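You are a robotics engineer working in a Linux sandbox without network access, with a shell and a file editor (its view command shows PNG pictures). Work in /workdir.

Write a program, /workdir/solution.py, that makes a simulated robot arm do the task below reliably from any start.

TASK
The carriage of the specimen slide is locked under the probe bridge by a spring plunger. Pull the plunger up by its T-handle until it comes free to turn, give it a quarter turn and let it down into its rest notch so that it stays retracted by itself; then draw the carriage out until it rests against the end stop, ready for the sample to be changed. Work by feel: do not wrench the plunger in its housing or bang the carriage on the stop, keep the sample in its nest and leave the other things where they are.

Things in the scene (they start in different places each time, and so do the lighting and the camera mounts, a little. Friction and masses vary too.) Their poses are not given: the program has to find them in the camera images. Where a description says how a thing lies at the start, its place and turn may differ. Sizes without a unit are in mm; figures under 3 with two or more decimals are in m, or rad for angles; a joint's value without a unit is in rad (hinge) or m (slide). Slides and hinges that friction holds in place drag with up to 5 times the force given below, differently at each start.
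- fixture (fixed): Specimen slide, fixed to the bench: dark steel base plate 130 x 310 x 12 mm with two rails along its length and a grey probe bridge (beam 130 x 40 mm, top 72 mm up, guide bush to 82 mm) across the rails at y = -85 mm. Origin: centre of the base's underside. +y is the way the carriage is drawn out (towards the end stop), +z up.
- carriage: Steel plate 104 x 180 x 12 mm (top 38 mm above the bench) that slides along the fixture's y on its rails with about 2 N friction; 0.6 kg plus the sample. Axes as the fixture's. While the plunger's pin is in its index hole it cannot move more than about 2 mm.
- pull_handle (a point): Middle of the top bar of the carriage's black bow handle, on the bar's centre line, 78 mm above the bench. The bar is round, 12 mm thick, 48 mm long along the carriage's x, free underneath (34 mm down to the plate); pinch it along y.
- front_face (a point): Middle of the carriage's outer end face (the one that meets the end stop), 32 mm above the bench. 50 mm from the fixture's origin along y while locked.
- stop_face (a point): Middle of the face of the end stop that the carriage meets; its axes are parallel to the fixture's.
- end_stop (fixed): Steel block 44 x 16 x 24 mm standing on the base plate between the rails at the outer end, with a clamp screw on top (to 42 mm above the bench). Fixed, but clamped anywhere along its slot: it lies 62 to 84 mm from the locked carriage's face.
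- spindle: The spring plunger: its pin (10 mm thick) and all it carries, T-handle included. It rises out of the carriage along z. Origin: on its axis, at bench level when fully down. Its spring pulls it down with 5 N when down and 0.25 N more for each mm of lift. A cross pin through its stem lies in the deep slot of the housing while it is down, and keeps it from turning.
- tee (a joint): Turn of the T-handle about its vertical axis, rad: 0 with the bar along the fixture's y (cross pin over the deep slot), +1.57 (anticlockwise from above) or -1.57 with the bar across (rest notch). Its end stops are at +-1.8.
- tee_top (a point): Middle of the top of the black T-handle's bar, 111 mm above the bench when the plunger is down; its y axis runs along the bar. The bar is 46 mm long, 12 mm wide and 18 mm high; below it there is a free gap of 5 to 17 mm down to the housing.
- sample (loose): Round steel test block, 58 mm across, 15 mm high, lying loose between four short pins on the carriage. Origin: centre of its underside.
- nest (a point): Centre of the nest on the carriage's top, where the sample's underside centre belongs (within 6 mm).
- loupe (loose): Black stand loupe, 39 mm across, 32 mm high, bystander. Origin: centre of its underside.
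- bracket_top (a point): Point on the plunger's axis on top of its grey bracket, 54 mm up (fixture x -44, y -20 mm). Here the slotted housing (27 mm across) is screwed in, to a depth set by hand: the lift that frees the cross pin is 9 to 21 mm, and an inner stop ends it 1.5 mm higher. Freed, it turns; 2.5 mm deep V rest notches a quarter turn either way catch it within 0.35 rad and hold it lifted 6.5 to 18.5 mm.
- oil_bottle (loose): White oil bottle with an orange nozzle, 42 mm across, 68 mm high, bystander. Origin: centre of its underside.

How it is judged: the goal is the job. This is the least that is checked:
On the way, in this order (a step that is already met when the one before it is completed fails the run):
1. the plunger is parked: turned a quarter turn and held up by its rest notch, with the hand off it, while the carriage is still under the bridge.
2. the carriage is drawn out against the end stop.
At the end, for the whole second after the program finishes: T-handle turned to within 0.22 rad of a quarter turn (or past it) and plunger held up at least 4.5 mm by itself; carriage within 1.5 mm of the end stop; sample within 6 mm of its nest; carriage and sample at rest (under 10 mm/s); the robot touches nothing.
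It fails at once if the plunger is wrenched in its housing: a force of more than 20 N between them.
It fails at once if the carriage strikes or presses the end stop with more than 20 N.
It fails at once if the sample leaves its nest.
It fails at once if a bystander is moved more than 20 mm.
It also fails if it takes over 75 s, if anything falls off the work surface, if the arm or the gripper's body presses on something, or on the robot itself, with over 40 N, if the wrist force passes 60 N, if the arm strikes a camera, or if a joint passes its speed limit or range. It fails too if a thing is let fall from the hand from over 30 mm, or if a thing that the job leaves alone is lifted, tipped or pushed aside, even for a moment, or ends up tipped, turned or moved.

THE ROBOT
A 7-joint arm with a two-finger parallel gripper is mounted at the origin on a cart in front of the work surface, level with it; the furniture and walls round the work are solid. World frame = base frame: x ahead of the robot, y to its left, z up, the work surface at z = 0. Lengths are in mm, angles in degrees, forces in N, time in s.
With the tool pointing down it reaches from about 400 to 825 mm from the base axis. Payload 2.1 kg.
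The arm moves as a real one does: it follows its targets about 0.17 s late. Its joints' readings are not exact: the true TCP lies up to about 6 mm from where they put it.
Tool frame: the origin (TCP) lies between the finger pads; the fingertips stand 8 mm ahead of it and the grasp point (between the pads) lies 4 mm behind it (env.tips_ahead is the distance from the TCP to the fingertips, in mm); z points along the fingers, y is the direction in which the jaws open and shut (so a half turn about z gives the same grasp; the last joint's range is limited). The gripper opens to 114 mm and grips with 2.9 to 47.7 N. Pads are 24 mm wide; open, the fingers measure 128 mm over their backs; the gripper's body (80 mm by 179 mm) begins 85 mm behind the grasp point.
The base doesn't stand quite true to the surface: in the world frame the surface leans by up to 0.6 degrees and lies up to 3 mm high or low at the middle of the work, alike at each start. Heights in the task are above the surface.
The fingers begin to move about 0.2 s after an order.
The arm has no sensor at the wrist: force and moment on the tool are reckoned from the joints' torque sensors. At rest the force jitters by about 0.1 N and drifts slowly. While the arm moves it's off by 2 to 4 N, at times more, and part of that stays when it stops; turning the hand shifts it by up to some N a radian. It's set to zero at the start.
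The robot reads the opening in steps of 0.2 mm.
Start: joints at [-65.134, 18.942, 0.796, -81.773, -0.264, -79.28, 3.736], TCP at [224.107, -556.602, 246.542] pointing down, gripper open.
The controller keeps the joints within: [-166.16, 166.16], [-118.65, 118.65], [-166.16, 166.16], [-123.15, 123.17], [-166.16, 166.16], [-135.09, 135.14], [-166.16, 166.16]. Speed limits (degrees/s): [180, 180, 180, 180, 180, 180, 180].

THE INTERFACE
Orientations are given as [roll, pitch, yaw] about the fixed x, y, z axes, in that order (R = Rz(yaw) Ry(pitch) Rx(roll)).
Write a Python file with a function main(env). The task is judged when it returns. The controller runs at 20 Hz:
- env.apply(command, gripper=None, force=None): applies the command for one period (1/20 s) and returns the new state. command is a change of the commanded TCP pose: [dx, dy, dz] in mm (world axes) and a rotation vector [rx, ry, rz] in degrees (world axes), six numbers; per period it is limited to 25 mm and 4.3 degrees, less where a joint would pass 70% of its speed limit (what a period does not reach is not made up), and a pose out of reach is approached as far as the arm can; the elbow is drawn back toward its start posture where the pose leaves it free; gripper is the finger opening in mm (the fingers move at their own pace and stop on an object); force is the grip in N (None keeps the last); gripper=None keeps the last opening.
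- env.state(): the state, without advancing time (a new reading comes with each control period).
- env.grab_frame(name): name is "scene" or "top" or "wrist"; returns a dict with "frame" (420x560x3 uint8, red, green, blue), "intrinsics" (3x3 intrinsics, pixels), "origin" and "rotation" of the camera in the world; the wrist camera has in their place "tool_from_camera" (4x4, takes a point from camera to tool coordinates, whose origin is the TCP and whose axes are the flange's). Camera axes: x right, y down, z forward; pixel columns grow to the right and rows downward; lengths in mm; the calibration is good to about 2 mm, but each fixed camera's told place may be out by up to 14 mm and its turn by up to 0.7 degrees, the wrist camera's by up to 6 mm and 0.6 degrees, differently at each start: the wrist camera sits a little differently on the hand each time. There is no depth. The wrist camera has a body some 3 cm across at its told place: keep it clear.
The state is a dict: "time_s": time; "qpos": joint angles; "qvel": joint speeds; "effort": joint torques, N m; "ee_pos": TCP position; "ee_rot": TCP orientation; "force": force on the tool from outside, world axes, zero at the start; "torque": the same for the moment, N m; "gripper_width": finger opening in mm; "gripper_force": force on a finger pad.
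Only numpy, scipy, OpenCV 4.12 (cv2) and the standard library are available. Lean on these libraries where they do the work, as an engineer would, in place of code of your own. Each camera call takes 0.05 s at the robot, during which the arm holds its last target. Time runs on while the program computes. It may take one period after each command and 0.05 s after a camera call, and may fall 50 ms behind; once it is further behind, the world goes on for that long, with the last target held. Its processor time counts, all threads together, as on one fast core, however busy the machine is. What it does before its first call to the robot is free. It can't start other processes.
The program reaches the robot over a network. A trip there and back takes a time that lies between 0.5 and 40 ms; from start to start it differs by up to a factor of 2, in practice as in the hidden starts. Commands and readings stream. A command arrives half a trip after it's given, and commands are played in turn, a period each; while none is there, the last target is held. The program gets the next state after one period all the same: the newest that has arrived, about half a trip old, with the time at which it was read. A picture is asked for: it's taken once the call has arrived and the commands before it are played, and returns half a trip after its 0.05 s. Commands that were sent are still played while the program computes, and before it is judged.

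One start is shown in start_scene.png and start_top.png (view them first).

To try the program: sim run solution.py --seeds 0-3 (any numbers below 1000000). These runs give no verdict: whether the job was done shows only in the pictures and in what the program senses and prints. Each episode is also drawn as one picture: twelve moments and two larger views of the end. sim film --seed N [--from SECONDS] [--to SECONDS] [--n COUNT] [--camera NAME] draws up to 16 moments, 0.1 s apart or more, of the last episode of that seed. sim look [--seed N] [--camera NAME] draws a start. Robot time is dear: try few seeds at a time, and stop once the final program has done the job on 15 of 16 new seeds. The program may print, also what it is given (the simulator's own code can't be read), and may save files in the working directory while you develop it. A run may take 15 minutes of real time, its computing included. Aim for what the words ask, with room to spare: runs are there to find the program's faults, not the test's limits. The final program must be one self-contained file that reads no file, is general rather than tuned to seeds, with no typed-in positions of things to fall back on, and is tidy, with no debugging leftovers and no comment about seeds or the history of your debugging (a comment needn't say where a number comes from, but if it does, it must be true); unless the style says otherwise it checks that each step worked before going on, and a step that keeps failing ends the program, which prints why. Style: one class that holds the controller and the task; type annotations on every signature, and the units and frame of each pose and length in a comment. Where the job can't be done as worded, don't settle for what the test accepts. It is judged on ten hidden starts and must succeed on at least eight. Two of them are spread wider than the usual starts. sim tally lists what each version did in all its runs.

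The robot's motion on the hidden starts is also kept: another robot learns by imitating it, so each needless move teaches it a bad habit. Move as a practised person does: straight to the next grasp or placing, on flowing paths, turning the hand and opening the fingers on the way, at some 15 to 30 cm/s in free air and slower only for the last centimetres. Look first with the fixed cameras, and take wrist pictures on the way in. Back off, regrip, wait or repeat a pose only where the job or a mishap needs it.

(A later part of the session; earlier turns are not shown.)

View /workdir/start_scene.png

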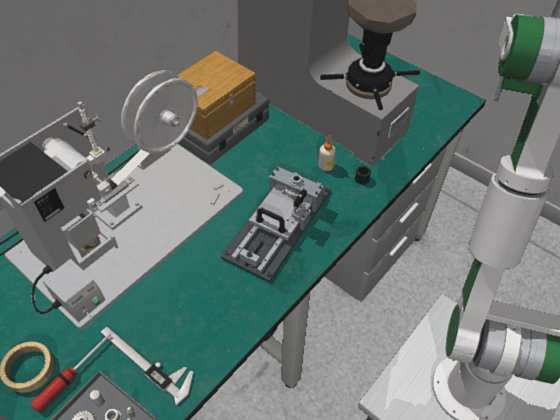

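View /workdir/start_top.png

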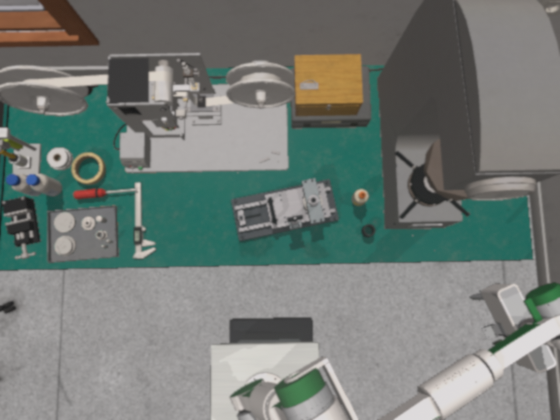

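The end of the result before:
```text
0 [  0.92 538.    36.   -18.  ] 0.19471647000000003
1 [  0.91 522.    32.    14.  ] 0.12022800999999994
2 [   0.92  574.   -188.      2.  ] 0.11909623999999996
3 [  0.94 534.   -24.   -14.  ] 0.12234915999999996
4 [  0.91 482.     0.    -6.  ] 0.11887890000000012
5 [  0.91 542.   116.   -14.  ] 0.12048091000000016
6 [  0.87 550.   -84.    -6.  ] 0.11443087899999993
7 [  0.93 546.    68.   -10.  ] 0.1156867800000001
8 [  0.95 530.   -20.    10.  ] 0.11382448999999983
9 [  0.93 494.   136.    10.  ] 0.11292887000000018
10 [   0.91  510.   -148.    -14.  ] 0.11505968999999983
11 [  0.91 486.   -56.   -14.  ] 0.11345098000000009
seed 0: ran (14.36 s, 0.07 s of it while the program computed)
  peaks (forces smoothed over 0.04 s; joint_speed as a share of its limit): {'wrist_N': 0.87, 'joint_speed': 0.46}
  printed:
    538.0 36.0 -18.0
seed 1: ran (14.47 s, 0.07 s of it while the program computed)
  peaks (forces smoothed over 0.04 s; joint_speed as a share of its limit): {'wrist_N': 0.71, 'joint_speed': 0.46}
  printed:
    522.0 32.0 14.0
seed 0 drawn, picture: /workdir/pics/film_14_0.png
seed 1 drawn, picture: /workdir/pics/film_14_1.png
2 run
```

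```bash
cd /workdir/dev; cat > v.py <<'E'
import pickle,cv2,numpy as np
np.set_printoptions(precision=2,suppress=True,linewidth=200)
for nm in('e_538_36','e_522_32'):
    d=pickle.load(open(nm+'.pkl','rb'))
    ims=[f['frame'] for f,s in d['fr'][1:]]
    cv2.imwrite(nm+'.png',np.vstack([np.hstack(ims[:3]),np.hstack(ims[3:])])[...,::-1])
    for i,im in enumerate(ims): cv2.imwrite(f'{nm}_{i}.png',cv2.resize(im,None,fx=3,fy=3,interpolation=cv2.INTER_CUBIC)[...,::-1])
d=pickle.load(open('e_538_36.pkl','rb'))
for s,p,q in d['log'][::4]: print(round(s['time_s'],3),s['ee_pos'],s['ee_pos']-p,s['ee_rot'],s['force'],s['torque'],round(s['gripper_width'],1),s['qpos'].round(0))
E
python3 v.py
```

View /workdir/dev/e_538_36.png

View /workdir/pics/film_14_0.png

```text
0.325 [ 225.04 -556.58  243.92] [ 0.01  0.02 -0.01] [-179.95    0.24  -68.03] [-0.33 -0.87 -0.07] [-0.18  0.07 -0.05] 113.6 [-65.  19.   1. -82.  -0. -79.   4.]
0.525 [ 224.98 -556.6   243.92] [-0.75 -1.58 -0.01] [-179.96    0.24  -68.03] [-0.47 -1.02 -0.6 ] [-0.17  0.1  -0.05] 113.6 [-65.  19.   1. -82.  -0. -79.   4.]
0.725 [ 226.21 -555.21  245.9 ] [-3.9  -9.9   2.04] [-179.98    0.02  -68.3 ] [-0.32 -0.37 -1.13] [-0.03  0.1   0.  ] 113.6 [-65.  19.   1. -82.  -0. -79.   4.]
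0.925 [ 230.81 -542.63  246.47] [ -9.56 -20.05   2.77] [179.97  -0.03 -69.11] [-0.03 -0.94 -0.91] [-0.14  0.02 -0.03] 113.6 [-64.  18.   1. -83.  -0. -79.   6.]
1.125 [ 242.25 -517.3   246.62] [-15.06 -32.27   3.17] [179.97  -0.05 -70.59] [-0.23 -0.51 -0.57] [-0.07  0.04 -0.02] 113.6 [-62.  16.   1. -86.  -0. -78.  10.]
1.325 [ 259.24 -478.43  246.7 ] [-21.39 -45.07   3.59] [179.96  -0.09 -73.35] [-0.5  -1.12 -0.13] [-0.17  0.04 -0.04] 113.6 [-58.  12.   1. -90.  -0. -77.  16.]
1.525 [ 283.8  -425.45  246.61] [-25.33 -55.24   3.92] [-179.97   -0.1   -76.98] [ 0.28 -1.25  0.36] [-0.22 -0.11 -0.06] 113.6 [-53.   8.   1. -95.  -0. -76.  25.]
1.725 [ 313.26 -361.66  246.39] [-27.72 -62.06   4.18] [-179.93   -0.12  -81.31] [ 1.16 -0.52 -1.15] [-0.11 -0.13 -0.02] 113.6 [ -48.    4.    3. -100.   -0.  -76.   37.]
1.925 [ 344.79 -291.95  246.04] [-29.22 -65.53   4.32] [-179.93   -0.17  -86.19] [ 2.97 -1.1  -1.15] [-0.2  -0.37 -0.04] 113.6 [ -42.    1.    6. -104.   -0.  -76.   51.]
2.125 [ 376.5  -220.9   245.57] [-29.37 -65.09   4.32] [-179.95   -0.17  -91.4 ] [ 1.97 -1.72 -1.71] [-0.27 -0.29 -0.05] 113.6 [ -35.   -2.   10. -106.    0.  -76.   66.]
2.325 [ 408.82 -149.82  245.09] [-25.54 -57.16   4.27] [-179.98   -0.2   -96.07] [ 3.25 -2.72 -0.94] [-0.47 -0.48 -0.07] 113.6 [ -29.   -2.   14. -107.    0.  -76.   81.]
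2.525 [432.39 -85.95 243.63] [-25.29 -44.96   3.15] [ 179.56   -0.25 -100.13] [ 3.24 -2.43  0.37] [-0.42 -0.64 -0.04] 113.6 [ -24.   -2.   17. -106.    0.  -76.   94.]
2.725 [456.75 -36.57 243.39] [-17.88 -33.13   3.16] [-179.99   -0.25 -103.5 ] [ 3.93 -3.08 -1.02] [-0.56 -0.6  -0.07] 113.6 [ -19.   -0.   19. -105.   -0.  -76.  104.]
2.925 [472.45  -0.78 243.12] [-12.43 -20.08   3.04] [-179.98   -0.25 -105.92] [ 5.21 -2.91 -1.12] [-0.48 -0.77 -0.01] 113.6 [ -15.    1.   20. -103.   -1.  -76.  112.]
3.125 [481.87  21.82 243.01] [-7.39 -7.19  3.  ] [-179.99   -0.24 -107.17] [ 4.67 -3.68 -1.51] [-0.65 -0.71 -0.05] 113.6 [ -12.    3.   20. -102.   -1.  -76.  116.]
3.325 [487.1   29.46 242.87] [-2.88 -1.12  2.87] [ 179.99   -0.25 -107.83] [ 4.19 -3.36 -0.26] [-0.56 -0.67 -0.03] 113.6 [ -10.    3.   19. -101.   -1.  -76.  117.]
3.525 [488.6   30.17 242.62] [-1.37 -0.41  2.62] [ 179.96   -0.25 -108.07] [ 3.4  -2.78 -0.2 ] [-0.47 -0.54 -0.03] 113.6 [  -8.    4.   18. -101.   -1.  -76.  118.]
3.725 [488.84  28.17 242.58] [-1.14 -2.41  2.58] [ 179.97   -0.3  -108.33] [ 3.76 -2.68 -1.12] [-0.41 -0.62 -0.  ] 113.6 [  -7.    4.   16. -100.   -1.  -76.  118.]
3.992 [487.43  28.75 242.6 ] [-2.54 -1.83  2.74] [ 179.71   -0.39 -108.23] [ 4.17 -2.44 -0.25] [-0.45 -0.68  0.  ] 113.6 [  -5.    4.   14. -100.   -1.  -76.  117.]
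4.192 [488.82  30.13 241.55] [-1.15 -0.45 12.35] [ 179.9    -0.28 -108.08] [ 4.09 -2.39 -0.44] [-0.37 -0.7   0.02] 112.0 [  -4.    4.   13. -100.   -1.  -76.  117.]
4.392 [491.57  31.18 228.71] [ 1.6   0.6  25.67] [-179.74   -0.04 -108.03] [ 4.31 -2.83 -0.09] [-0.47 -0.71 -0.  ] 87.9 [  -3.    5.   12. -101.   -1.  -74.  117.]
4.592 [488.97  30.7  202.89] [-1.01  0.12 19.97] [ 179.87   -0.25 -108.02] [ 4.62 -2.83 -0.  ] [-0.5  -0.75 -0.  ] 70.6 [  -2.    6.   11. -103.   -1.  -71.  117.]
4.792 [488.78  30.56 186.35] [-1.19 -0.02  6.35] [ 179.87   -0.26 -108.04] [ 4.2  -2.89 -0.6 ] [-0.46 -0.7  -0.  ] 70.0 [  -1.    7.   10. -105.   -1.  -69.  117.]
4.992 [489.12  30.45 183.14] [-0.86 -0.13  3.14] [ 179.97   -0.28 -108.03] [ 4.51 -2.92 -0.32] [-0.45 -0.71  0.01] 70.0 [  -0.    7.    9. -105.   -1.  -68.  117.]
5.192 [488.31  31.66 182.01] [-1.66  1.09  2.01] [ 179.87   -0.28 -107.88] [ 4.02 -3.95  0.52] [-0.68 -0.7  -0.05] 70.0 [   1.    7.    8. -105.   -1.  -68.  117.]
5.467 [487.83  32.32 181.6 ] [-2.15  1.74  2.24] [ 179.83   -0.3  -107.8 ] [ 4.52 -3.09 -0.11] [-0.52 -0.76 -0.  ] 70.0 [   2.    8.    7. -105.   -1.  -68.  117.]
5.667 [489.4   30.67 180.5 ] [-0.58  0.1  11.51] [ 179.99   -0.22 -108.02] [ 5.01 -3.06  0.03] [-0.51 -0.84  0.01] 63.6 [   2.    8.    6. -105.   -1.  -68.  117.]
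5.867 [491.86  30.74 169.78] [ 1.89  0.17 18.77] [-179.71   -0.07 -108.07] [ 5.72 -2.45  0.89] [-0.42 -0.98  0.06] 41.6 [   3.    8.    6. -105.   -1.  -66.  117.]
6.067 [489.11  30.45 152.56] [-0.86 -0.12 11.92] [ 179.91   -0.26 -108.05] [ 5.23 -1.95 -0.15] [-0.33 -0.87  0.06] 40.0 [   4.    9.    5. -107.   -1.  -64.  117.]
6.267 [488.96  30.53 144.13] [-1.01 -0.04  4.13] [ 179.92   -0.26 -108.04] [ 5.19 -3.31 -0.7 ] [-0.51 -0.86  0.01] 40.0 [   4.   10.    4. -107.   -1.  -63.  117.]
6.467 [488.96  30.58 142.78] [-1.02  0.01  2.78] [ 179.94   -0.25 -108.03] [ 5.15 -2.56  0.32] [-0.44 -0.9   0.04] 40.0 [   5.   10.    4. -107.   -1.  -63.  117.]
6.667 [488.31  30.49 142.12] [-1.66 -0.08  2.12] [ 179.88   -0.27 -108.03] [ 5.23 -2.36  0.19] [-0.38 -0.9   0.05] 40.0 [   5.   10.    3. -107.   -1.  -63.  117.]
6.933 [487.54  30.36 141.5 ] [-2.43 -0.22  1.5 ] [ 179.81   -0.31 -108.  ] [ 4.89 -1.82  0.09] [-0.31 -0.83  0.06] 40.0 [   6.   10.    3. -107.   -1.  -63.  117.]
7.133 [488.41  30.47 142.11] [-1.57 -0.1   2.11] [ 179.89   -0.27 -106.23] [ 4.16 -1.66  0.22] [-0.29 -0.73  0.04] 27.5 [   6.   10.    2. -107.   -1.  -63.  115.]
7.333 [488.73  30.56 142.14] [-1.24 -0.02  2.14] [179.89  -0.23 -99.18] [ 3.46 -2.46 -0.85] [-0.41 -0.55 -0.04] 20.2 [   6.   10.    2. -107.   -1.  -63.  108.]
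7.533 [489.87  30.95 142.05] [-0.1   0.37  2.05] [179.91  -0.2  -87.1 ] [ 3.04 -0.11 -0.13] [-0.04 -0.51  0.02] 20.0 [   5.   10.    3. -107.   -1.  -63.   96.]
7.733 [490.96  31.17 142.28] [0.99 0.59 2.28] [179.97  -0.2  -74.05] [ 0.26  0.91 -1.14] [0.13 0.02 0.04] 20.0 [   5.   10.    4. -107.   -1.  -63.   83.]
7.933 [490.96  31.19 142.24] [0.98 0.61 2.24] [179.97  -0.2  -65.71] [-0.42  0.61 -1.07] [0.07 0.14 0.02] 20.0 [   5.   10.    4. -107.   -1.  -63.   75.]
8.133 [490.57  30.94 142.2 ] [0.6  0.37 2.2 ] [179.95  -0.22 -63.17] [-0.96  0.73 -0.47] [0.13 0.19 0.04] 20.0 [   5.   10.    4. -107.   -1.  -63.   72.]
8.333 [489.62  30.44 142.48] [-0.36 -0.14  2.48] [179.95  -0.24 -62.97] [-1.32  0.04  0.36] [0.05 0.22 0.02] 20.0 [   5.   10.    3. -107.   -1.  -63.   72.]
8.6 [488.77  30.43 142.59] [-1.2  -0.14  2.59] [179.94  -0.24 -63.  ] [-1.09  0.35  0.09] [0.06 0.18 0.02] 20.0 [   6.   10.    3. -107.   -1.  -63.   72.]
8.8 [488.33  30.45 142.65] [-1.64 -0.13  2.65] [179.94  -0.24 -62.86] [-0.85  0.44 -0.08] [0.09 0.16 0.02] 20.0 [   6.   10.    2. -107.   -1.  -63.   71.]
9.0 [488.12  30.44 142.66] [-1.85 -0.13  2.66] [179.93  -0.24 -60.28] [-2.   -0.17  0.1 ] [-0.01  0.33  0.02] 12.2 [   6.   10.    2. -107.   -1.  -63.   69.]
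9.2 [488.6   30.6  142.61] [-1.37  0.03  2.61] [179.96  -0.21 -51.95] [-2.65 -0.16  0.06] [-0.    0.45  0.04] 12.0 [   6.   10.    2. -107.   -1.  -63.   61.]
9.4 [489.82  31.02 142.73] [-0.15  0.44  2.73] [-180.     -0.24  -39.2 ] [-5.62 -0.5  -0.99] [-0.1   1.01  0.15] 12.0 [   5.   10.    3. -107.   -1.  -63.   48.]
9.6 [489.9   31.07 142.71] [-0.07  0.5   2.71] [-180.     -0.25  -26.82] [-7.16 -1.59 -0.1 ] [-0.26  1.26  0.21] 12.0 [   5.   10.    4. -107.   -1.  -63.   36.]
9.8 [489.95  31.06 142.72] [-0.02  0.49  2.72] [180.    -0.26 -20.03] [-7.47 -2.   -0.37] [-0.37  1.27  0.23] 12.0 [   5.   10.    4. -107.   -1.  -63.   29.]
10.0 [489.68  30.66 142.77] [-0.3   0.09  2.77] [179.96  -0.27 -18.26] [-8.07 -2.86  0.3 ] [-0.46  1.39  0.24] 12.0 [   5.   10.    3. -107.   -1.  -63.   27.]
10.2 [489.03  30.38 142.83] [-0.94 -0.19  2.83] [179.96  -0.27 -18.07] [-7.79 -2.    0.17] [-0.31  1.32  0.26] 12.0 [   5.   10.    3. -107.   -1.  -63.   27.]
10.475 [488.25  30.39 142.91] [-1.72 -0.18  2.91] [179.96  -0.26 -18.04] [-7.33 -1.86  0.16] [-0.27  1.25  0.25] 12.0 [   6.   10.    2. -107.   -1.  -63.   27.]
10.675 [487.75  30.39 142.2 ] [-2.22 -0.19  2.2 ] [179.92  -0.17 -17.83] [-7.39 -1.99  0.34] [-0.33  1.23  0.24] 13.5 [   6.   10.    2. -107.   -1.  -63.   26.]
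10.875 [488.5   30.52 142.38] [-1.47 -0.06  2.38] [179.94  -0.2  -15.73] [-8.61 -1.43  0.31] [-0.22  1.47  0.32] 36.7 [   6.   10.    2. -107.   -0.  -63.   24.]
11.075 [488.69  30.44 142.38] [-1.28 -0.14  2.38] [179.93  -0.21  -9.68] [-9.58 -2.51 -1.44] [-0.48  1.64  0.36] 40.0 [   6.   10.    2. -107.   -0.  -63.   18.]
11.275 [489.43  30.98 142.23] [-0.54  0.4   2.23] [179.99  -0.2    1.46] [-11.58  -4.3   -1.17] [-0.78  1.95  0.48] 40.0 [   6.   10.    2. -107.   -1.  -63.    7.]
11.475 [490.57  31.2  142.18] [0.6  0.62 2.18] [-180.     -0.23   16.29] [-11.06  -5.84  -1.8 ] [-1.04  1.9   0.53] 40.0 [   5.   10.    3. -107.   -1.  -63.   -8.]
11.675 [491.12  31.27 142.41] [1.14 0.7  2.41] [179.99  -0.29  32.74] [-11.47  -9.58  -0.92] [-1.6   1.92  0.66] 40.0 [   4.   10.    4. -107.   -1.  -63.  -24.]
11.875 [491.3   31.29 142.39] [1.32 0.72 2.39] [179.95  -0.33  48.53] [-10.53 -11.22  -0.73] [-1.88  1.75  0.7 ] 40.0 [   3.   10.    5. -107.   -1.  -63.  -40.]
12.075 [491.44  31.3  142.39] [1.46 0.73 2.39] [179.92  -0.34  60.74] [-10.18 -12.53  -0.61] [-2.17  1.72  0.78] 40.0 [   3.   10.    5. -107.   -1.  -63.  -52.]
12.275 [491.34  31.27 142.4 ] [1.36 0.7  2.4 ] [179.9   -0.32  68.3 ] [-11.15 -12.82  -0.51] [-2.16  1.9   0.82] 40.0 [   3.   10.    5. -107.   -1.  -63.  -60.]
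12.475 [490.77  30.89 142.43] [0.8  0.31 2.43] [179.91  -0.28  71.33] [ -9.22 -13.87  -0.23] [-2.37  1.54  0.79] 40.0 [   3.   10.    5. -107.   -1.  -63.  -63.]
12.675 [489.87  30.58 142.49] [-0.11  0.    2.49] [179.94  -0.26  71.89] [ -8.52 -13.68  -0.68] [-2.33  1.44  0.78] 40.0 [   4.   10.    5. -107.   -1.  -63.  -63.]
12.875 [489.03  30.49 142.56] [-0.94 -0.09  2.56] [179.95  -0.24  71.95] [ -8.09 -13.53  -0.37] [-2.32  1.35  0.76] 40.0 [   4.   10.    4. -107.   -1.  -63.  -64.]
```

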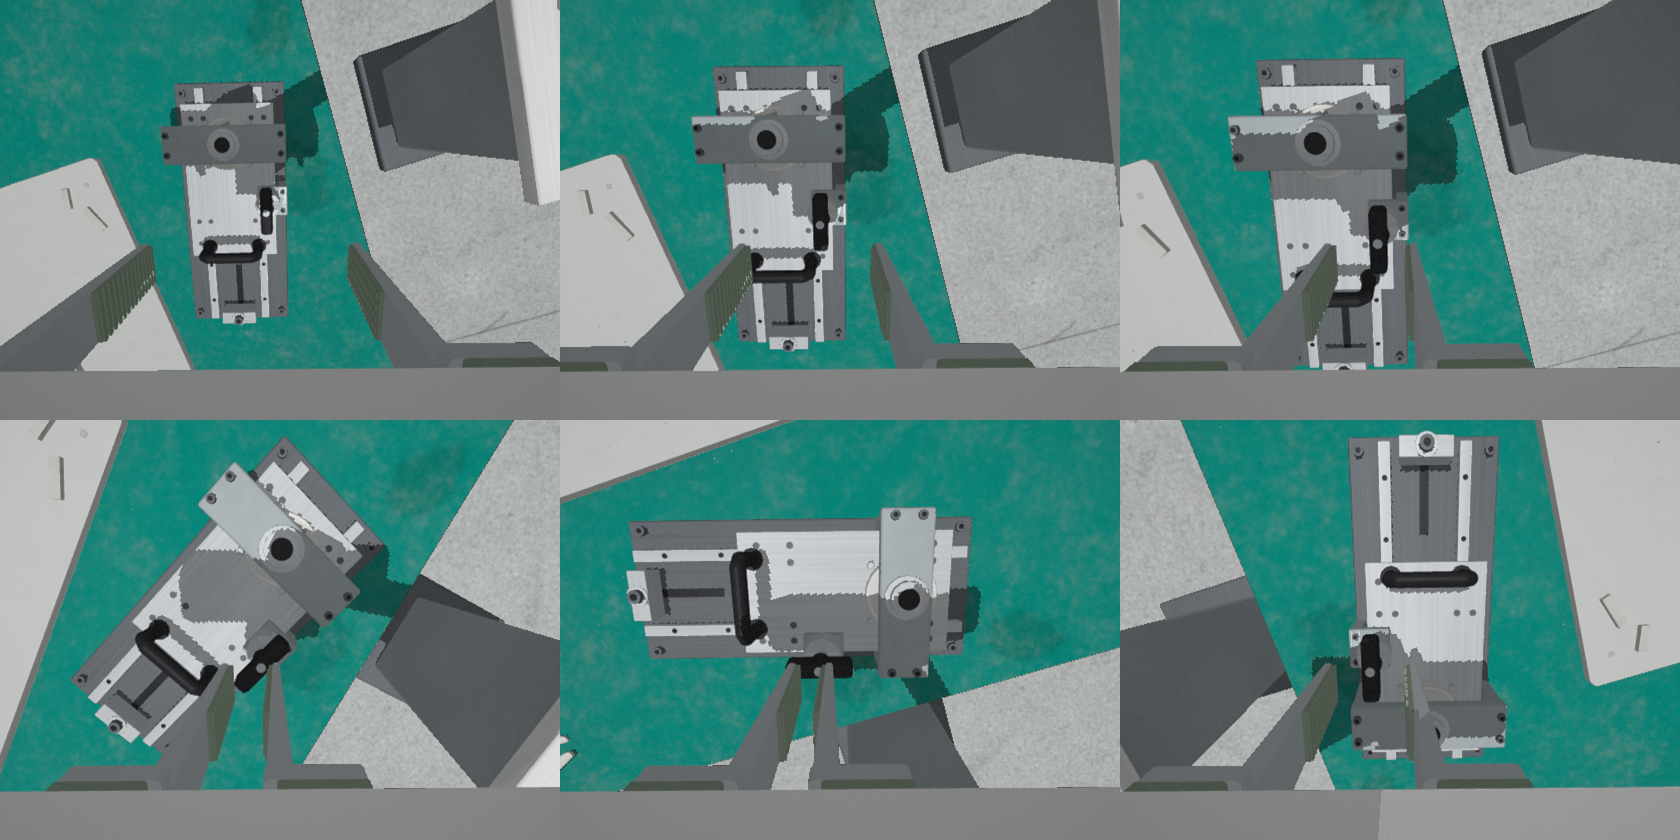

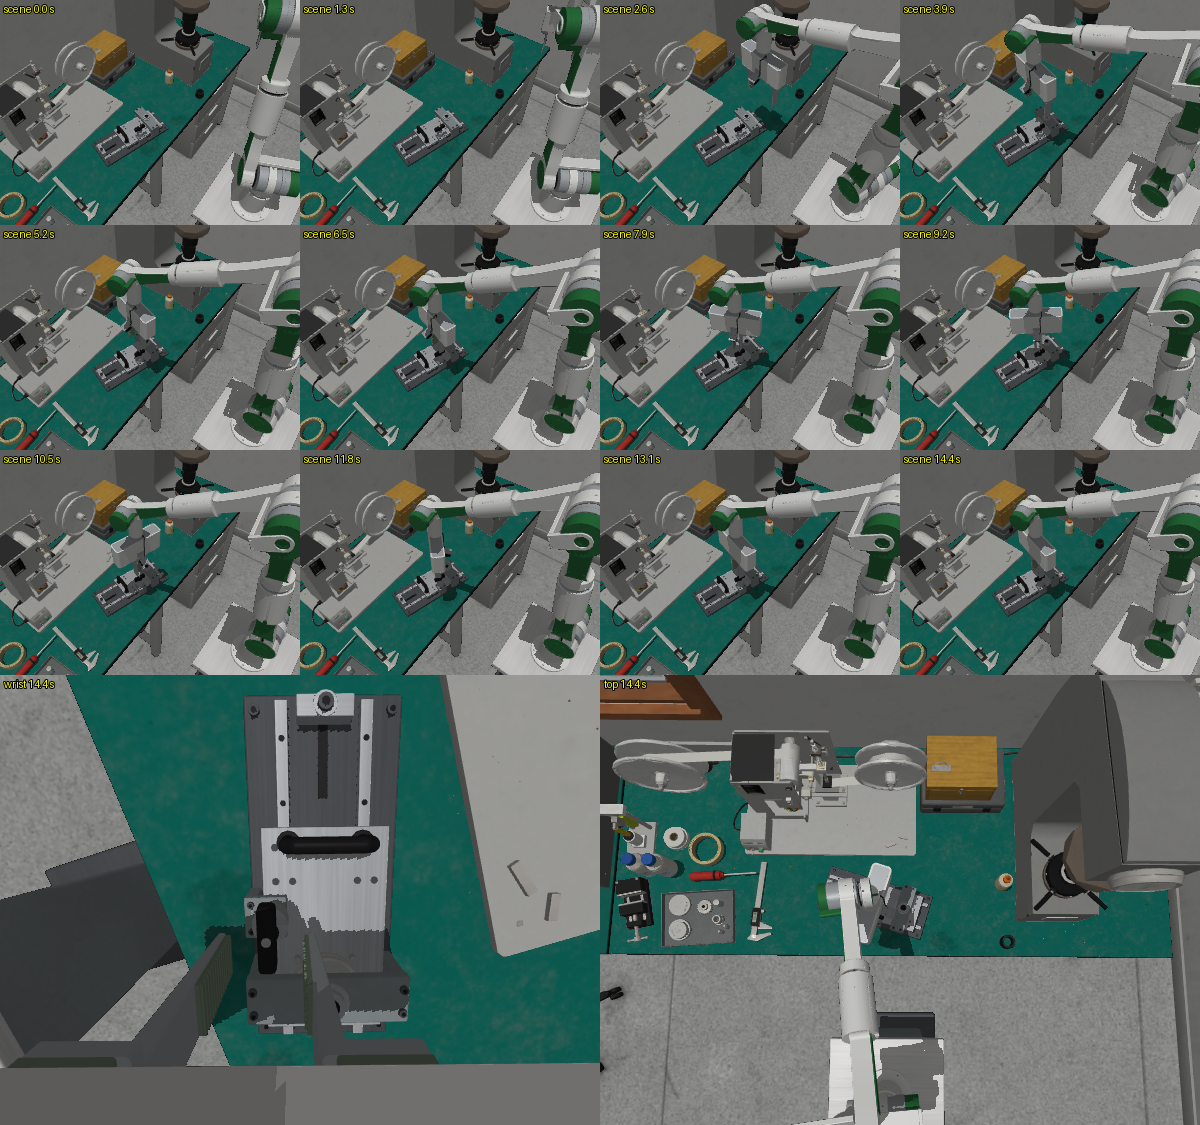

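View /workdir/dev/e_538_36_2.png

View /workdir/dev/e_522_32_1.png

```bash
cd /workdir/dev; cat > v2.py <<'E'
import pickle,cv2,numpy as np
from scipy.spatial.transform import Rotation as Ro
np.set_printoptions(precision=2,suppress=True,linewidth=200)
for nm in('e_538_36','e_522_32'):
    d=pickle.load(open(nm+'.pkl','rb'))
    S=[s for s,p,q in d['log']]
    F=np.array([s['force'] for s in S]);M=np.array([s['torque'] for s in S]);R=Ro.from_euler('xyz',[s['ee_rot'] for s in S],degrees=True).as_matrix()
    A=(R-R[0]).reshape(-1,3)
    b=np.linalg.lstsq(A[:,:2],F.ravel(),rcond=None)[0]; print('b',b,(F.ravel()-A[:,:2]@b).reshape(-1,3).std(0))
    b=np.linalg.lstsq(A[:,:2],M.ravel(),rcond=None)[0]; print('m',b,(M.ravel()-A[:,:2]@b).reshape(-1,3).std(0))
    for s,p,q in d['log'][::8]:
        f=s['force'];m=s['torque']
        print(round(s['time_s'],2),s['ee_pos']-p,s['ee_rot'][2].round(),f,m,(m+np.cross([0,0,-.17],f))/.17,s['effort'])
E
python3 v2.py
```

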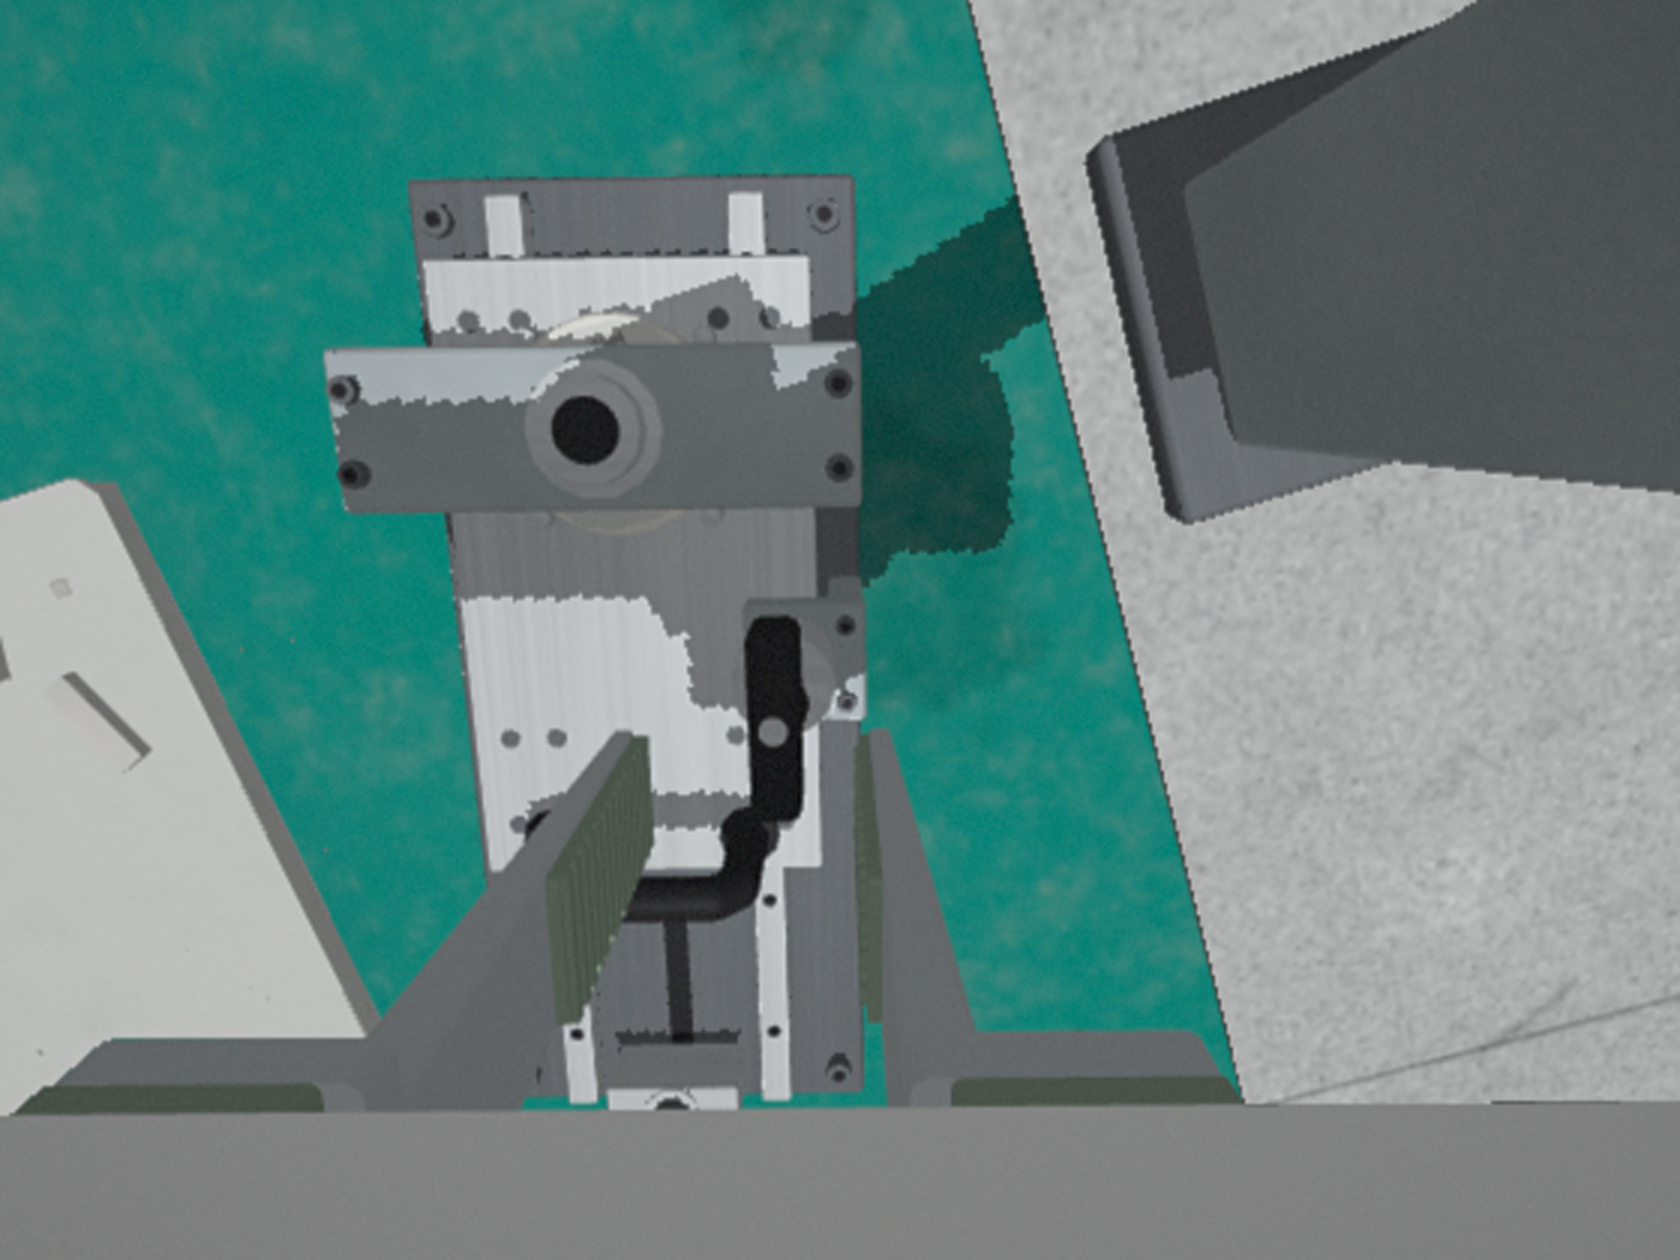

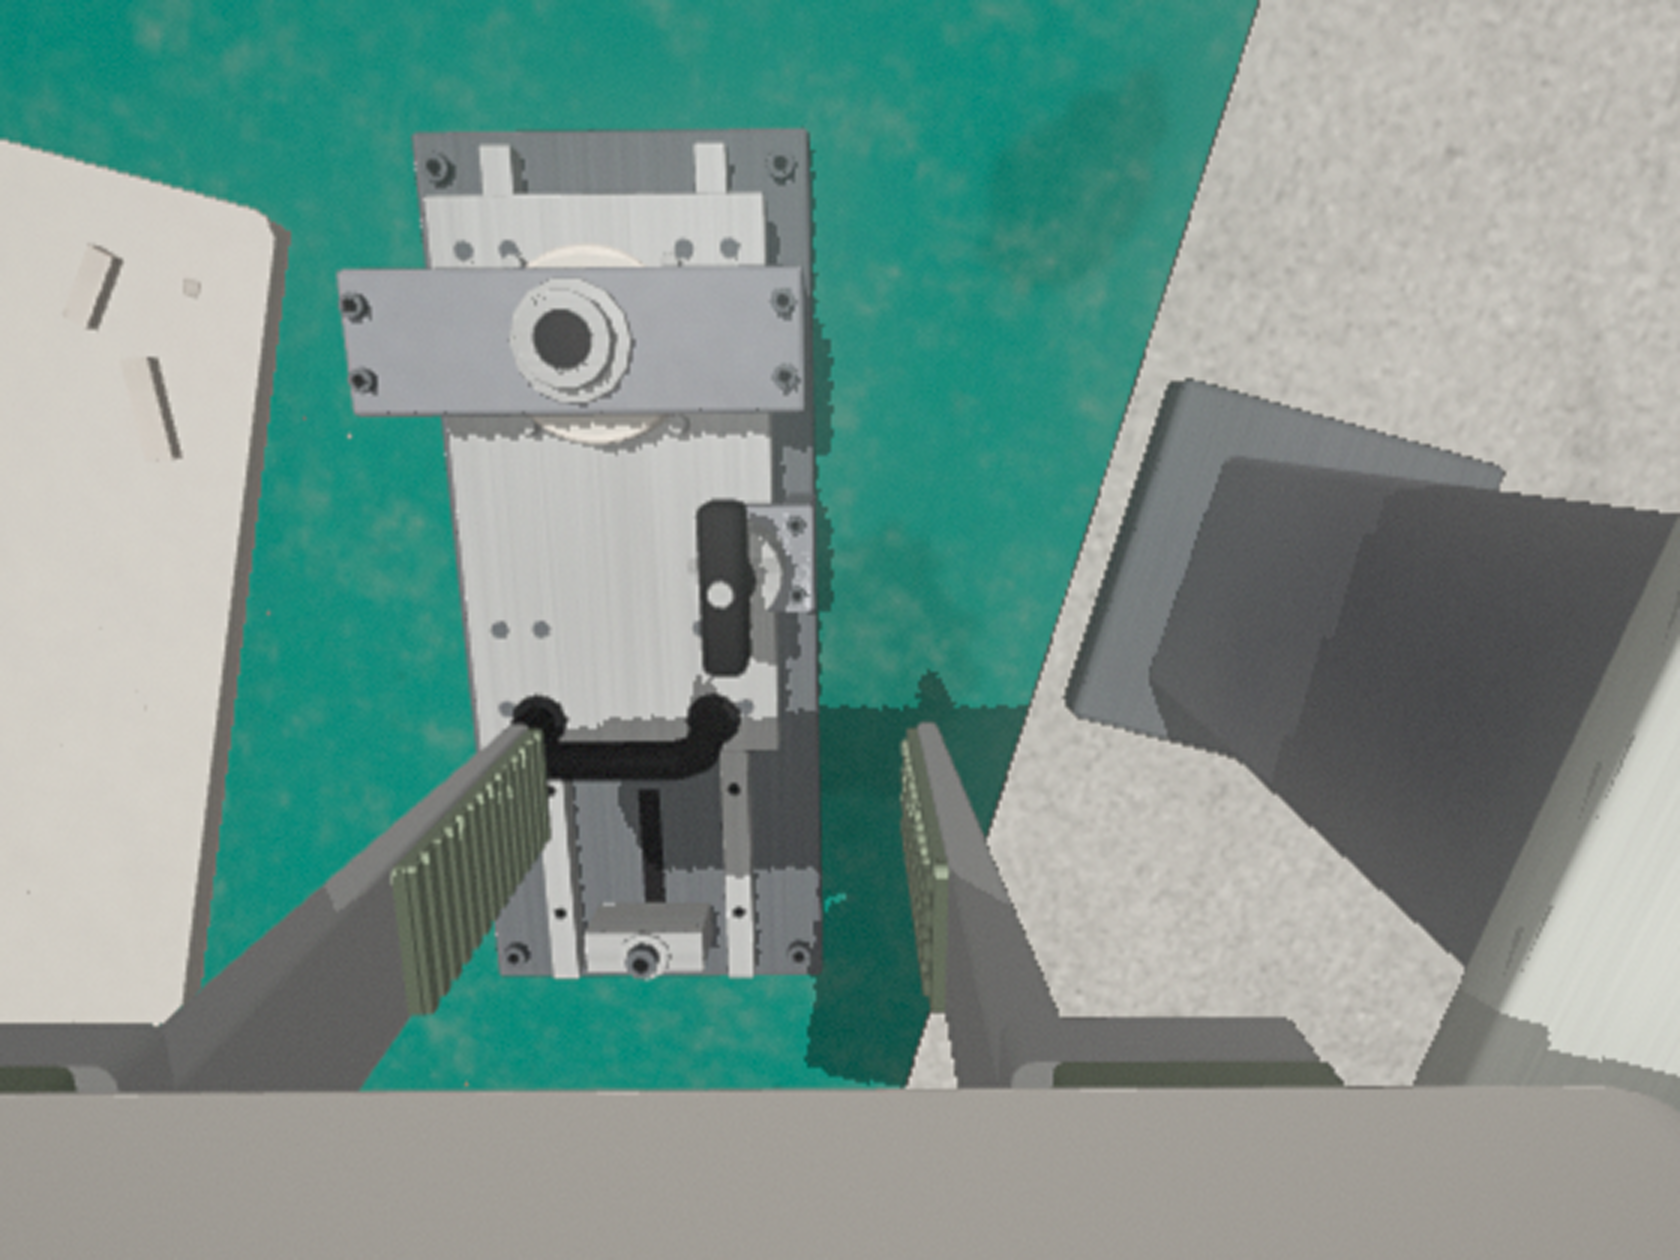

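```text
b [-7.24 -4.97] [0.58 0.62 0.56]
m [ 0.84 -1.22] [0.11 0.1  0.25]
0.33 [ 0.01  0.02 -0.01] -68.0 [-0.33 -0.87 -0.07] [-0.18  0.07 -0.05] [-1.94  0.71 -0.29] [  0.8  -19.37  -0.39  12.27  -0.23  -0.5   -0.03]
0.72 [-3.9  -9.9   2.04] -68.0 [-0.32 -0.37 -1.13] [-0.03  0.1   0.  ] [-0.53  0.93  0.01] [  1.94 -24.93  -1.27   8.45  -0.26   0.25   0.06]
1.12 [-15.06 -32.27   3.17] -71.0 [-0.23 -0.51 -0.57] [-0.07  0.04 -0.02] [-0.95  0.47 -0.13] [  2.07 -23.27  -1.11   8.13   0.01   0.14   0.05]
1.52 [-25.33 -55.24   3.92] -77.0 [ 0.28 -1.25  0.36] [-0.22 -0.11 -0.06] [-2.57 -0.92 -0.36] [  1.85 -18.5    0.88   7.3   -0.45  -0.19   0.01]
1.93 [-29.22 -65.53   4.32] -86.0 [ 2.97 -1.1  -1.15] [-0.2  -0.37 -0.04] [-2.26 -5.15 -0.23] [  1.03 -14.27   0.49   7.39  -0.23  -0.57   0.01]
2.33 [-25.54 -57.16   4.27] -96.0 [ 3.25 -2.72 -0.94] [-0.47 -0.48 -0.07] [-5.46 -6.09 -0.42] [  2.1  -10.97   1.34   7.16   0.44  -0.88  -0.02]
2.73 [-17.88 -33.13   3.16] -103.0 [ 3.93 -3.08 -1.02] [-0.56 -0.6  -0.07] [-6.38 -7.47 -0.4 ] [ 2.56 -7.54  1.75 10.91  0.4  -1.3  -0.02]
3.12 [-7.39 -7.19  3.  ] -107.0 [ 4.67 -3.68 -1.51] [-0.65 -0.71 -0.05] [-7.52 -8.88 -0.3 ] [ 3.04 -9.02  0.51 11.38  0.72 -1.42 -0.  ]
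3.52 [-1.37 -0.41  2.62] -108.0 [ 3.4  -2.78 -0.2 ] [-0.47 -0.54 -0.03] [-5.52 -6.58 -0.16] [ 2.78 -8.93  0.42 11.25  0.48 -1.08  0.01]
3.99 [-2.54 -1.83  2.74] -108.0 [ 4.17 -2.44 -0.25] [-0.45 -0.68  0.  ] [-5.11 -8.18  0.02] [ 2.71 -9.19  0.27 10.97  0.91 -0.85 -0.06]
4.39 [ 1.6   0.6  25.67] -108.0 [ 4.31 -2.83 -0.09] [-0.47 -0.71 -0.  ] [-5.59 -8.49 -0.02] [ 2.85 -9.02  0.37  6.16  0.52 -0.89  0.  ]
4.79 [-1.19 -0.02  6.35] -108.0 [ 4.2  -2.89 -0.6 ] [-0.46 -0.7  -0.  ] [-5.62 -8.3  -0.  ] [  2.86 -10.45   0.3    6.36   0.47  -0.88   0.03]
5.19 [-1.66  1.09  2.01] -108.0 [ 4.02 -3.95  0.52] [-0.68 -0.7  -0.05] [-7.94 -8.11 -0.27] [ 3.46 -9.46  0.89  8.14  1.27 -0.78 -0.12]
5.67 [-0.58  0.1  11.51] -108.0 [ 5.01 -3.06  0.03] [-0.51 -0.84  0.01] [-6.04 -9.94  0.06] [ 2.99 -9.66  0.36  7.25  1.06 -1.1  -0.04]
6.07 [-0.86 -0.12 11.92] -108.0 [ 5.23 -1.95 -0.15] [-0.33 -0.87  0.06] [ -3.91 -10.34   0.33] [  2.48 -10.67  -0.32   5.2    0.78  -1.24  -0.  ]
6.47 [-1.02  0.01  2.78] -108.0 [ 5.15 -2.56  0.32] [-0.44 -0.9   0.04] [ -5.14 -10.46   0.23] [  2.74 -10.21  -0.09   5.18   0.95  -1.24  -0.  ]
6.93 [-2.43 -0.22  1.5 ] -108.0 [ 4.89 -1.82  0.09] [-0.31 -0.83  0.06] [-3.62 -9.79  0.36] [  2.31 -10.32  -0.51   9.24   0.72  -1.18   0.  ]
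7.33 [-1.24 -0.02  2.14] -99.0 [ 3.46 -2.46 -0.85] [-0.41 -0.55 -0.04] [-4.85 -6.69 -0.26] [  0.11 -13.48   1.77   9.15   0.27  -0.64  -0.11]
7.73 [0.99 0.59 2.28] -74.0 [ 0.26  0.91 -1.14] [0.13 0.02 0.04] [ 1.68 -0.14  0.21] [ -1.66 -18.92   0.17   7.66  -0.78   0.21  -0.01]
8.13 [0.6  0.37 2.2 ] -63.0 [-0.96  0.73 -0.47] [0.13 0.19 0.04] [1.51 2.08 0.26] [  0.87 -18.43  -1.58   7.88  -0.41   0.54   0.01]
8.6 [-1.2  -0.14  2.59] -63.0 [-1.09  0.35  0.09] [0.06 0.18 0.02] [0.7  2.17 0.1 ] [  1.1  -16.5   -1.33   8.89  -0.2    0.52  -0.01]
9.0 [-1.85 -0.13  2.66] -60.0 [-2.   -0.17  0.1 ] [-0.01  0.33  0.02] [-0.23  3.93  0.09] [  0.53 -12.95  -0.71  11.23  -0.15   0.88  -0.05]
9.4 [-0.15  0.44  2.73] -39.0 [-5.62 -0.5  -0.99] [-0.1   1.01  0.15] [-1.06 11.57  0.86] [ -1.38 -19.02   0.86  10.67  -0.71   2.09   0.1 ]
9.8 [-0.02  0.49  2.72] -20.0 [-7.47 -2.   -0.37] [-0.37  1.27  0.23] [-4.2  14.96  1.38] [  1.53 -18.19   0.52  11.55  -0.14   2.68   0.18]
10.2 [-0.94 -0.19  2.83] -18.0 [-7.79 -2.    0.17] [-0.31  1.32  0.26] [-3.84 15.55  1.53] [  1.79 -15.16  -0.21  12.24   0.13   2.74   0.23]
10.68 [-2.22 -0.19  2.2 ] -18.0 [-7.39 -1.99  0.34] [-0.33  1.23  0.24] [-3.94 14.61  1.38] [  1.89 -10.75  -0.16  15.38   0.17   2.55   0.2 ]
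11.07 [-1.28 -0.14  2.38] -10.0 [-9.58 -2.51 -1.44] [-0.48  1.64  0.36] [-5.31 19.25  2.11] [ -0.67 -13.32   1.83  16.42   0.11   3.31   0.32]
11.47 [0.6  0.62 2.18] 16.0 [-11.06  -5.84  -1.8 ] [-1.04  1.9   0.53] [-11.96  22.23   3.12] [  0.69 -19.57   3.32  14.16   0.65   3.97   0.5 ]
11.88 [1.32 0.72 2.39] 49.0 [-10.53 -11.22  -0.73] [-1.88  1.75  0.7 ] [-22.3   20.85   4.11] [  3.12 -19.     5.78  13.62   2.15   3.64   0.66]
12.28 [1.36 0.7  2.4 ] 68.0 [-11.15 -12.82  -0.51] [-2.16  1.9   0.82] [-25.52  22.32   4.81] [  6.23 -17.86   5.18  14.57   2.85   3.82   0.77]
12.68 [-0.11  0.    2.49] 72.0 [ -8.52 -13.68  -0.68] [-2.33  1.44  0.78] [-27.38  16.98   4.58] [  7.   -18.61   5.21  13.     3.5    3.     0.73]
b [ 6.23 -1.42] [0.56 0.66 0.63]
m [0.04 0.18] [0.05 0.03 0.32]
0.34 [-0.02 -0.    0.01] -68.0 [0.08 0.52 0.02] [0.03 0.01 0.  ] [ 0.68 -0.03  0.02] [  0.13 -19.22  -0.88  12.79  -0.55  -0.15   0.01]
0.74 [-3.89 -9.9   1.76] -68.0 [-1.02  0.09 -0.61] [ 0.06  0.03 -0.08] [ 0.43  1.18 -0.49] [  2.32 -24.67  -0.93   8.44  -0.38   0.38  -0.05]
1.14 [-16.41 -33.21   3.11] -69.0 [-0.25 -0.07  0.16] [-0.05 -0.    0.01] [-0.35  0.23  0.05] [  1.76 -22.74  -0.04   7.77  -0.18   0.2    0.07]
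1.54 [-27.04 -56.86   3.82] -70.0 [ 0.95 -0.2   0.19] [-0.02 -0.02  0.08] [-0.32 -1.05  0.46] [  1.24 -19.08   0.35   7.72  -0.61   0.09   0.15]
1.94 [-31.18 -67.43   4.23] -72.0 [0.46 0.44 0.61] [-0.05 -0.    0.  ] [ 0.12 -0.47  0.01] [  1.27 -13.75   0.87   7.66  -0.05   0.21   0.05]
2.34 [-27.69 -59.8    4.17] -74.0 [ 0.02  0.62 -0.3 ] [ 0.06 -0.    0.01] [ 0.95 -0.02  0.06] [  1.   -12.27   0.62   8.19  -0.22   0.27   0.07]
2.74 [-20.61 -34.42   3.01] -75.0 [-0.55 -0.73 -0.48] [ 0.07  0.   -0.04] [-0.33  0.56 -0.24] [ 1.42 -6.83  0.99 12.77 -0.61  0.28  0.01]
3.14 [-7.33 -7.94  2.97] -76.0 [-0.11  1.15 -0.23] [ 0.08 -0.01 -0.02] [ 1.63  0.07 -0.12] [ 0.46 -7.84 -1.74 12.44 -0.84 -0.24  0.04]
3.54 [-1.27 -0.38  2.58] -76.0 [-0.86  0.43 -0.31] [ 0.03  0.02 -0.06] [ 0.59  0.96 -0.38] [ 1.17 -8.28 -0.94 12.64 -0.7  -0.13 -0.02]
4.03 [-1.54 -2.51  2.74] -76.0 [-1.68  0.86 -0.39] [ 0.07  0.03 -0.12] [ 1.29  1.88 -0.73] [ 0.92 -8.44 -1.15 12.94 -0.37  0.15 -0.16]
4.42 [ 1.76  0.36 27.57] -76.0 [-0.8  -1.21  0.79] [-0.05  0.02 -0.08] [-1.48  0.94 -0.5 ] [ 1.86 -7.91 -0.26  7.77 -0.37  0.44 -0.08]
4.83 [-1.7  -0.02  7.09] -76.0 [0.17 0.79 1.2 ] [-0.11  0.   -0.01] [ 0.13 -0.14 -0.04] [ 1.06 -9.2  -1.18  7.31 -0.51  0.26  0.06]
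5.22 [-1.5   1.35  2.16] -76.0 [0.16 0.45 1.64] [-0.13  0.    0.01] [-0.29 -0.15  0.04] [ 1.13 -8.68 -1.13  8.92  0.04  0.23 -0.03]
5.71 [-0.89 -0.02 11.79] -76.0 [-1.13  0.27  0.6 ] [-0.04  0.04 -0.09] [ 0.01  1.36 -0.55] [ 1.33 -8.78 -0.91 10.02 -0.11  0.43 -0.15]
6.11 [-1.23 -0.16 13.16] -76.0 [-0.53  0.74 -0.17] [ 0.03  0.02 -0.04] [ 0.89  0.62 -0.25] [  1.12 -10.33  -1.29   7.75  -0.22   0.32  -0.08]
6.51 [-1.04 -0.06  2.87] -76.0 [-0.83  0.38  0.63] [-0.03  0.03 -0.09] [ 0.17  1.03 -0.53] [ 1.24 -9.81 -1.14  7.78 -0.16  0.43 -0.12]
6.99 [-2.35 -0.12  1.59] -76.0 [0.51 1.08 0.86] [-0.05 -0.01  0.04] [ 0.78 -0.59  0.24] [ 0.83 -9.77 -1.69 10.98 -0.08  0.16 -0.02]
7.39 [-1.33 -0.09  2.17] -68.0 [ 0.05 -0.09  0.36] [-0.03 -0.01  0.01] [-0.27 -0.11  0.09] [ -1.32 -12.27   0.58  10.4   -0.25   0.22  -0.03]
7.79 [0.76 0.43 2.18] -43.0 [2.06 2.48 0.31] [ 0.06 -0.07  0.28] [ 2.82 -2.45  1.63] [ -2.86 -17.92  -1.06   6.29  -0.7   -0.17   0.23]
8.19 [0.8  0.3  2.28] -31.0 [2.67 4.36 0.8 ] [ 0.06 -0.13  0.4 ] [ 4.68 -3.41  2.34] [ -1.08 -17.69  -3.66   5.73  -0.38  -0.33   0.36]
8.68 [-1.08 -0.11  2.62] -31.0 [2.17 3.85 0.69] [ 0.06 -0.1   0.34] [ 4.23 -2.73  2.02] [ -0.85 -16.03  -3.41   6.98  -0.33  -0.4    0.29]
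9.07 [-1.7  -0.05  2.69] -29.0 [ 3.    3.41 -0.23] [ 0.11 -0.07  0.39] [ 4.04 -3.42  2.31] [ -1.08 -12.87  -3.29   8.98  -0.32  -0.58   0.35]
9.47 [-0.85  0.33  2.52] -8.0 [ 3.25  5.65 -0.13] [ 0.16 -0.07  0.54] [ 6.59 -3.69  3.19] [ -4.53 -18.4   -2.79   6.17  -1.05  -0.39   0.5 ]
9.88 [-0.39  0.34  2.7 ] 12.0 [ 0.92  8.02 -0.64] [0.22 0.04 0.67] [ 9.33 -0.71  3.91] [ -4.23 -17.81  -4.62   7.27  -1.26   0.11   0.64]
10.28 [-1.04 -0.2   2.79] 14.0 [ 2.37  7.72 -0.48] [ 0.21 -0.04  0.65] [ 8.96 -2.61  3.83] [ -3.   -14.91  -5.53   7.29  -0.84  -0.23   0.6 ]
10.76 [-2.2  -0.11  2.22] 14.0 [ 2.72  7.8  -0.13] [ 0.21 -0.07  0.65] [ 9.05 -3.15  3.83] [ -3.04 -10.51  -5.62  10.26  -0.81  -0.33   0.6 ]
11.16 [-1.29 -0.09  2.44] 22.0 [1.88 8.72 0.1 ] [ 0.24 -0.08  0.71] [10.14 -2.33  4.16] [ -6.14 -11.19  -4.23   9.97  -0.99  -0.25   0.67]
11.56 [0.28 0.44 2.14] 47.0 [-1.11 11.21  0.01] [0.3  0.02 0.86] [13.    1.25  5.04] [ -7.59 -16.9   -5.39   8.82  -1.84  -0.11   0.81]
11.96 [1.59 0.57 2.52] 79.0 [-3.62 11.39  0.66] [0.35 0.08 0.7 ] [13.44  4.08  4.14] [ -7.5  -17.24  -5.13   8.15  -2.03   0.2    0.65]
12.36 [1.46 0.55 2.49] 100.0 [-6.26 10.32  0.17] [0.29 0.17 0.62] [12.05  7.26  3.62] [ -4.89 -16.09  -5.21   9.79  -1.88   0.68   0.55]
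12.76 [ 0.09 -0.07  2.6 ] 104.0 [-7.15 11.66  1.33] [0.44 0.18 0.64] [14.23  8.23  3.74] [ -4.84 -16.23  -6.59   9.01  -1.73   0.79   0.58]
```

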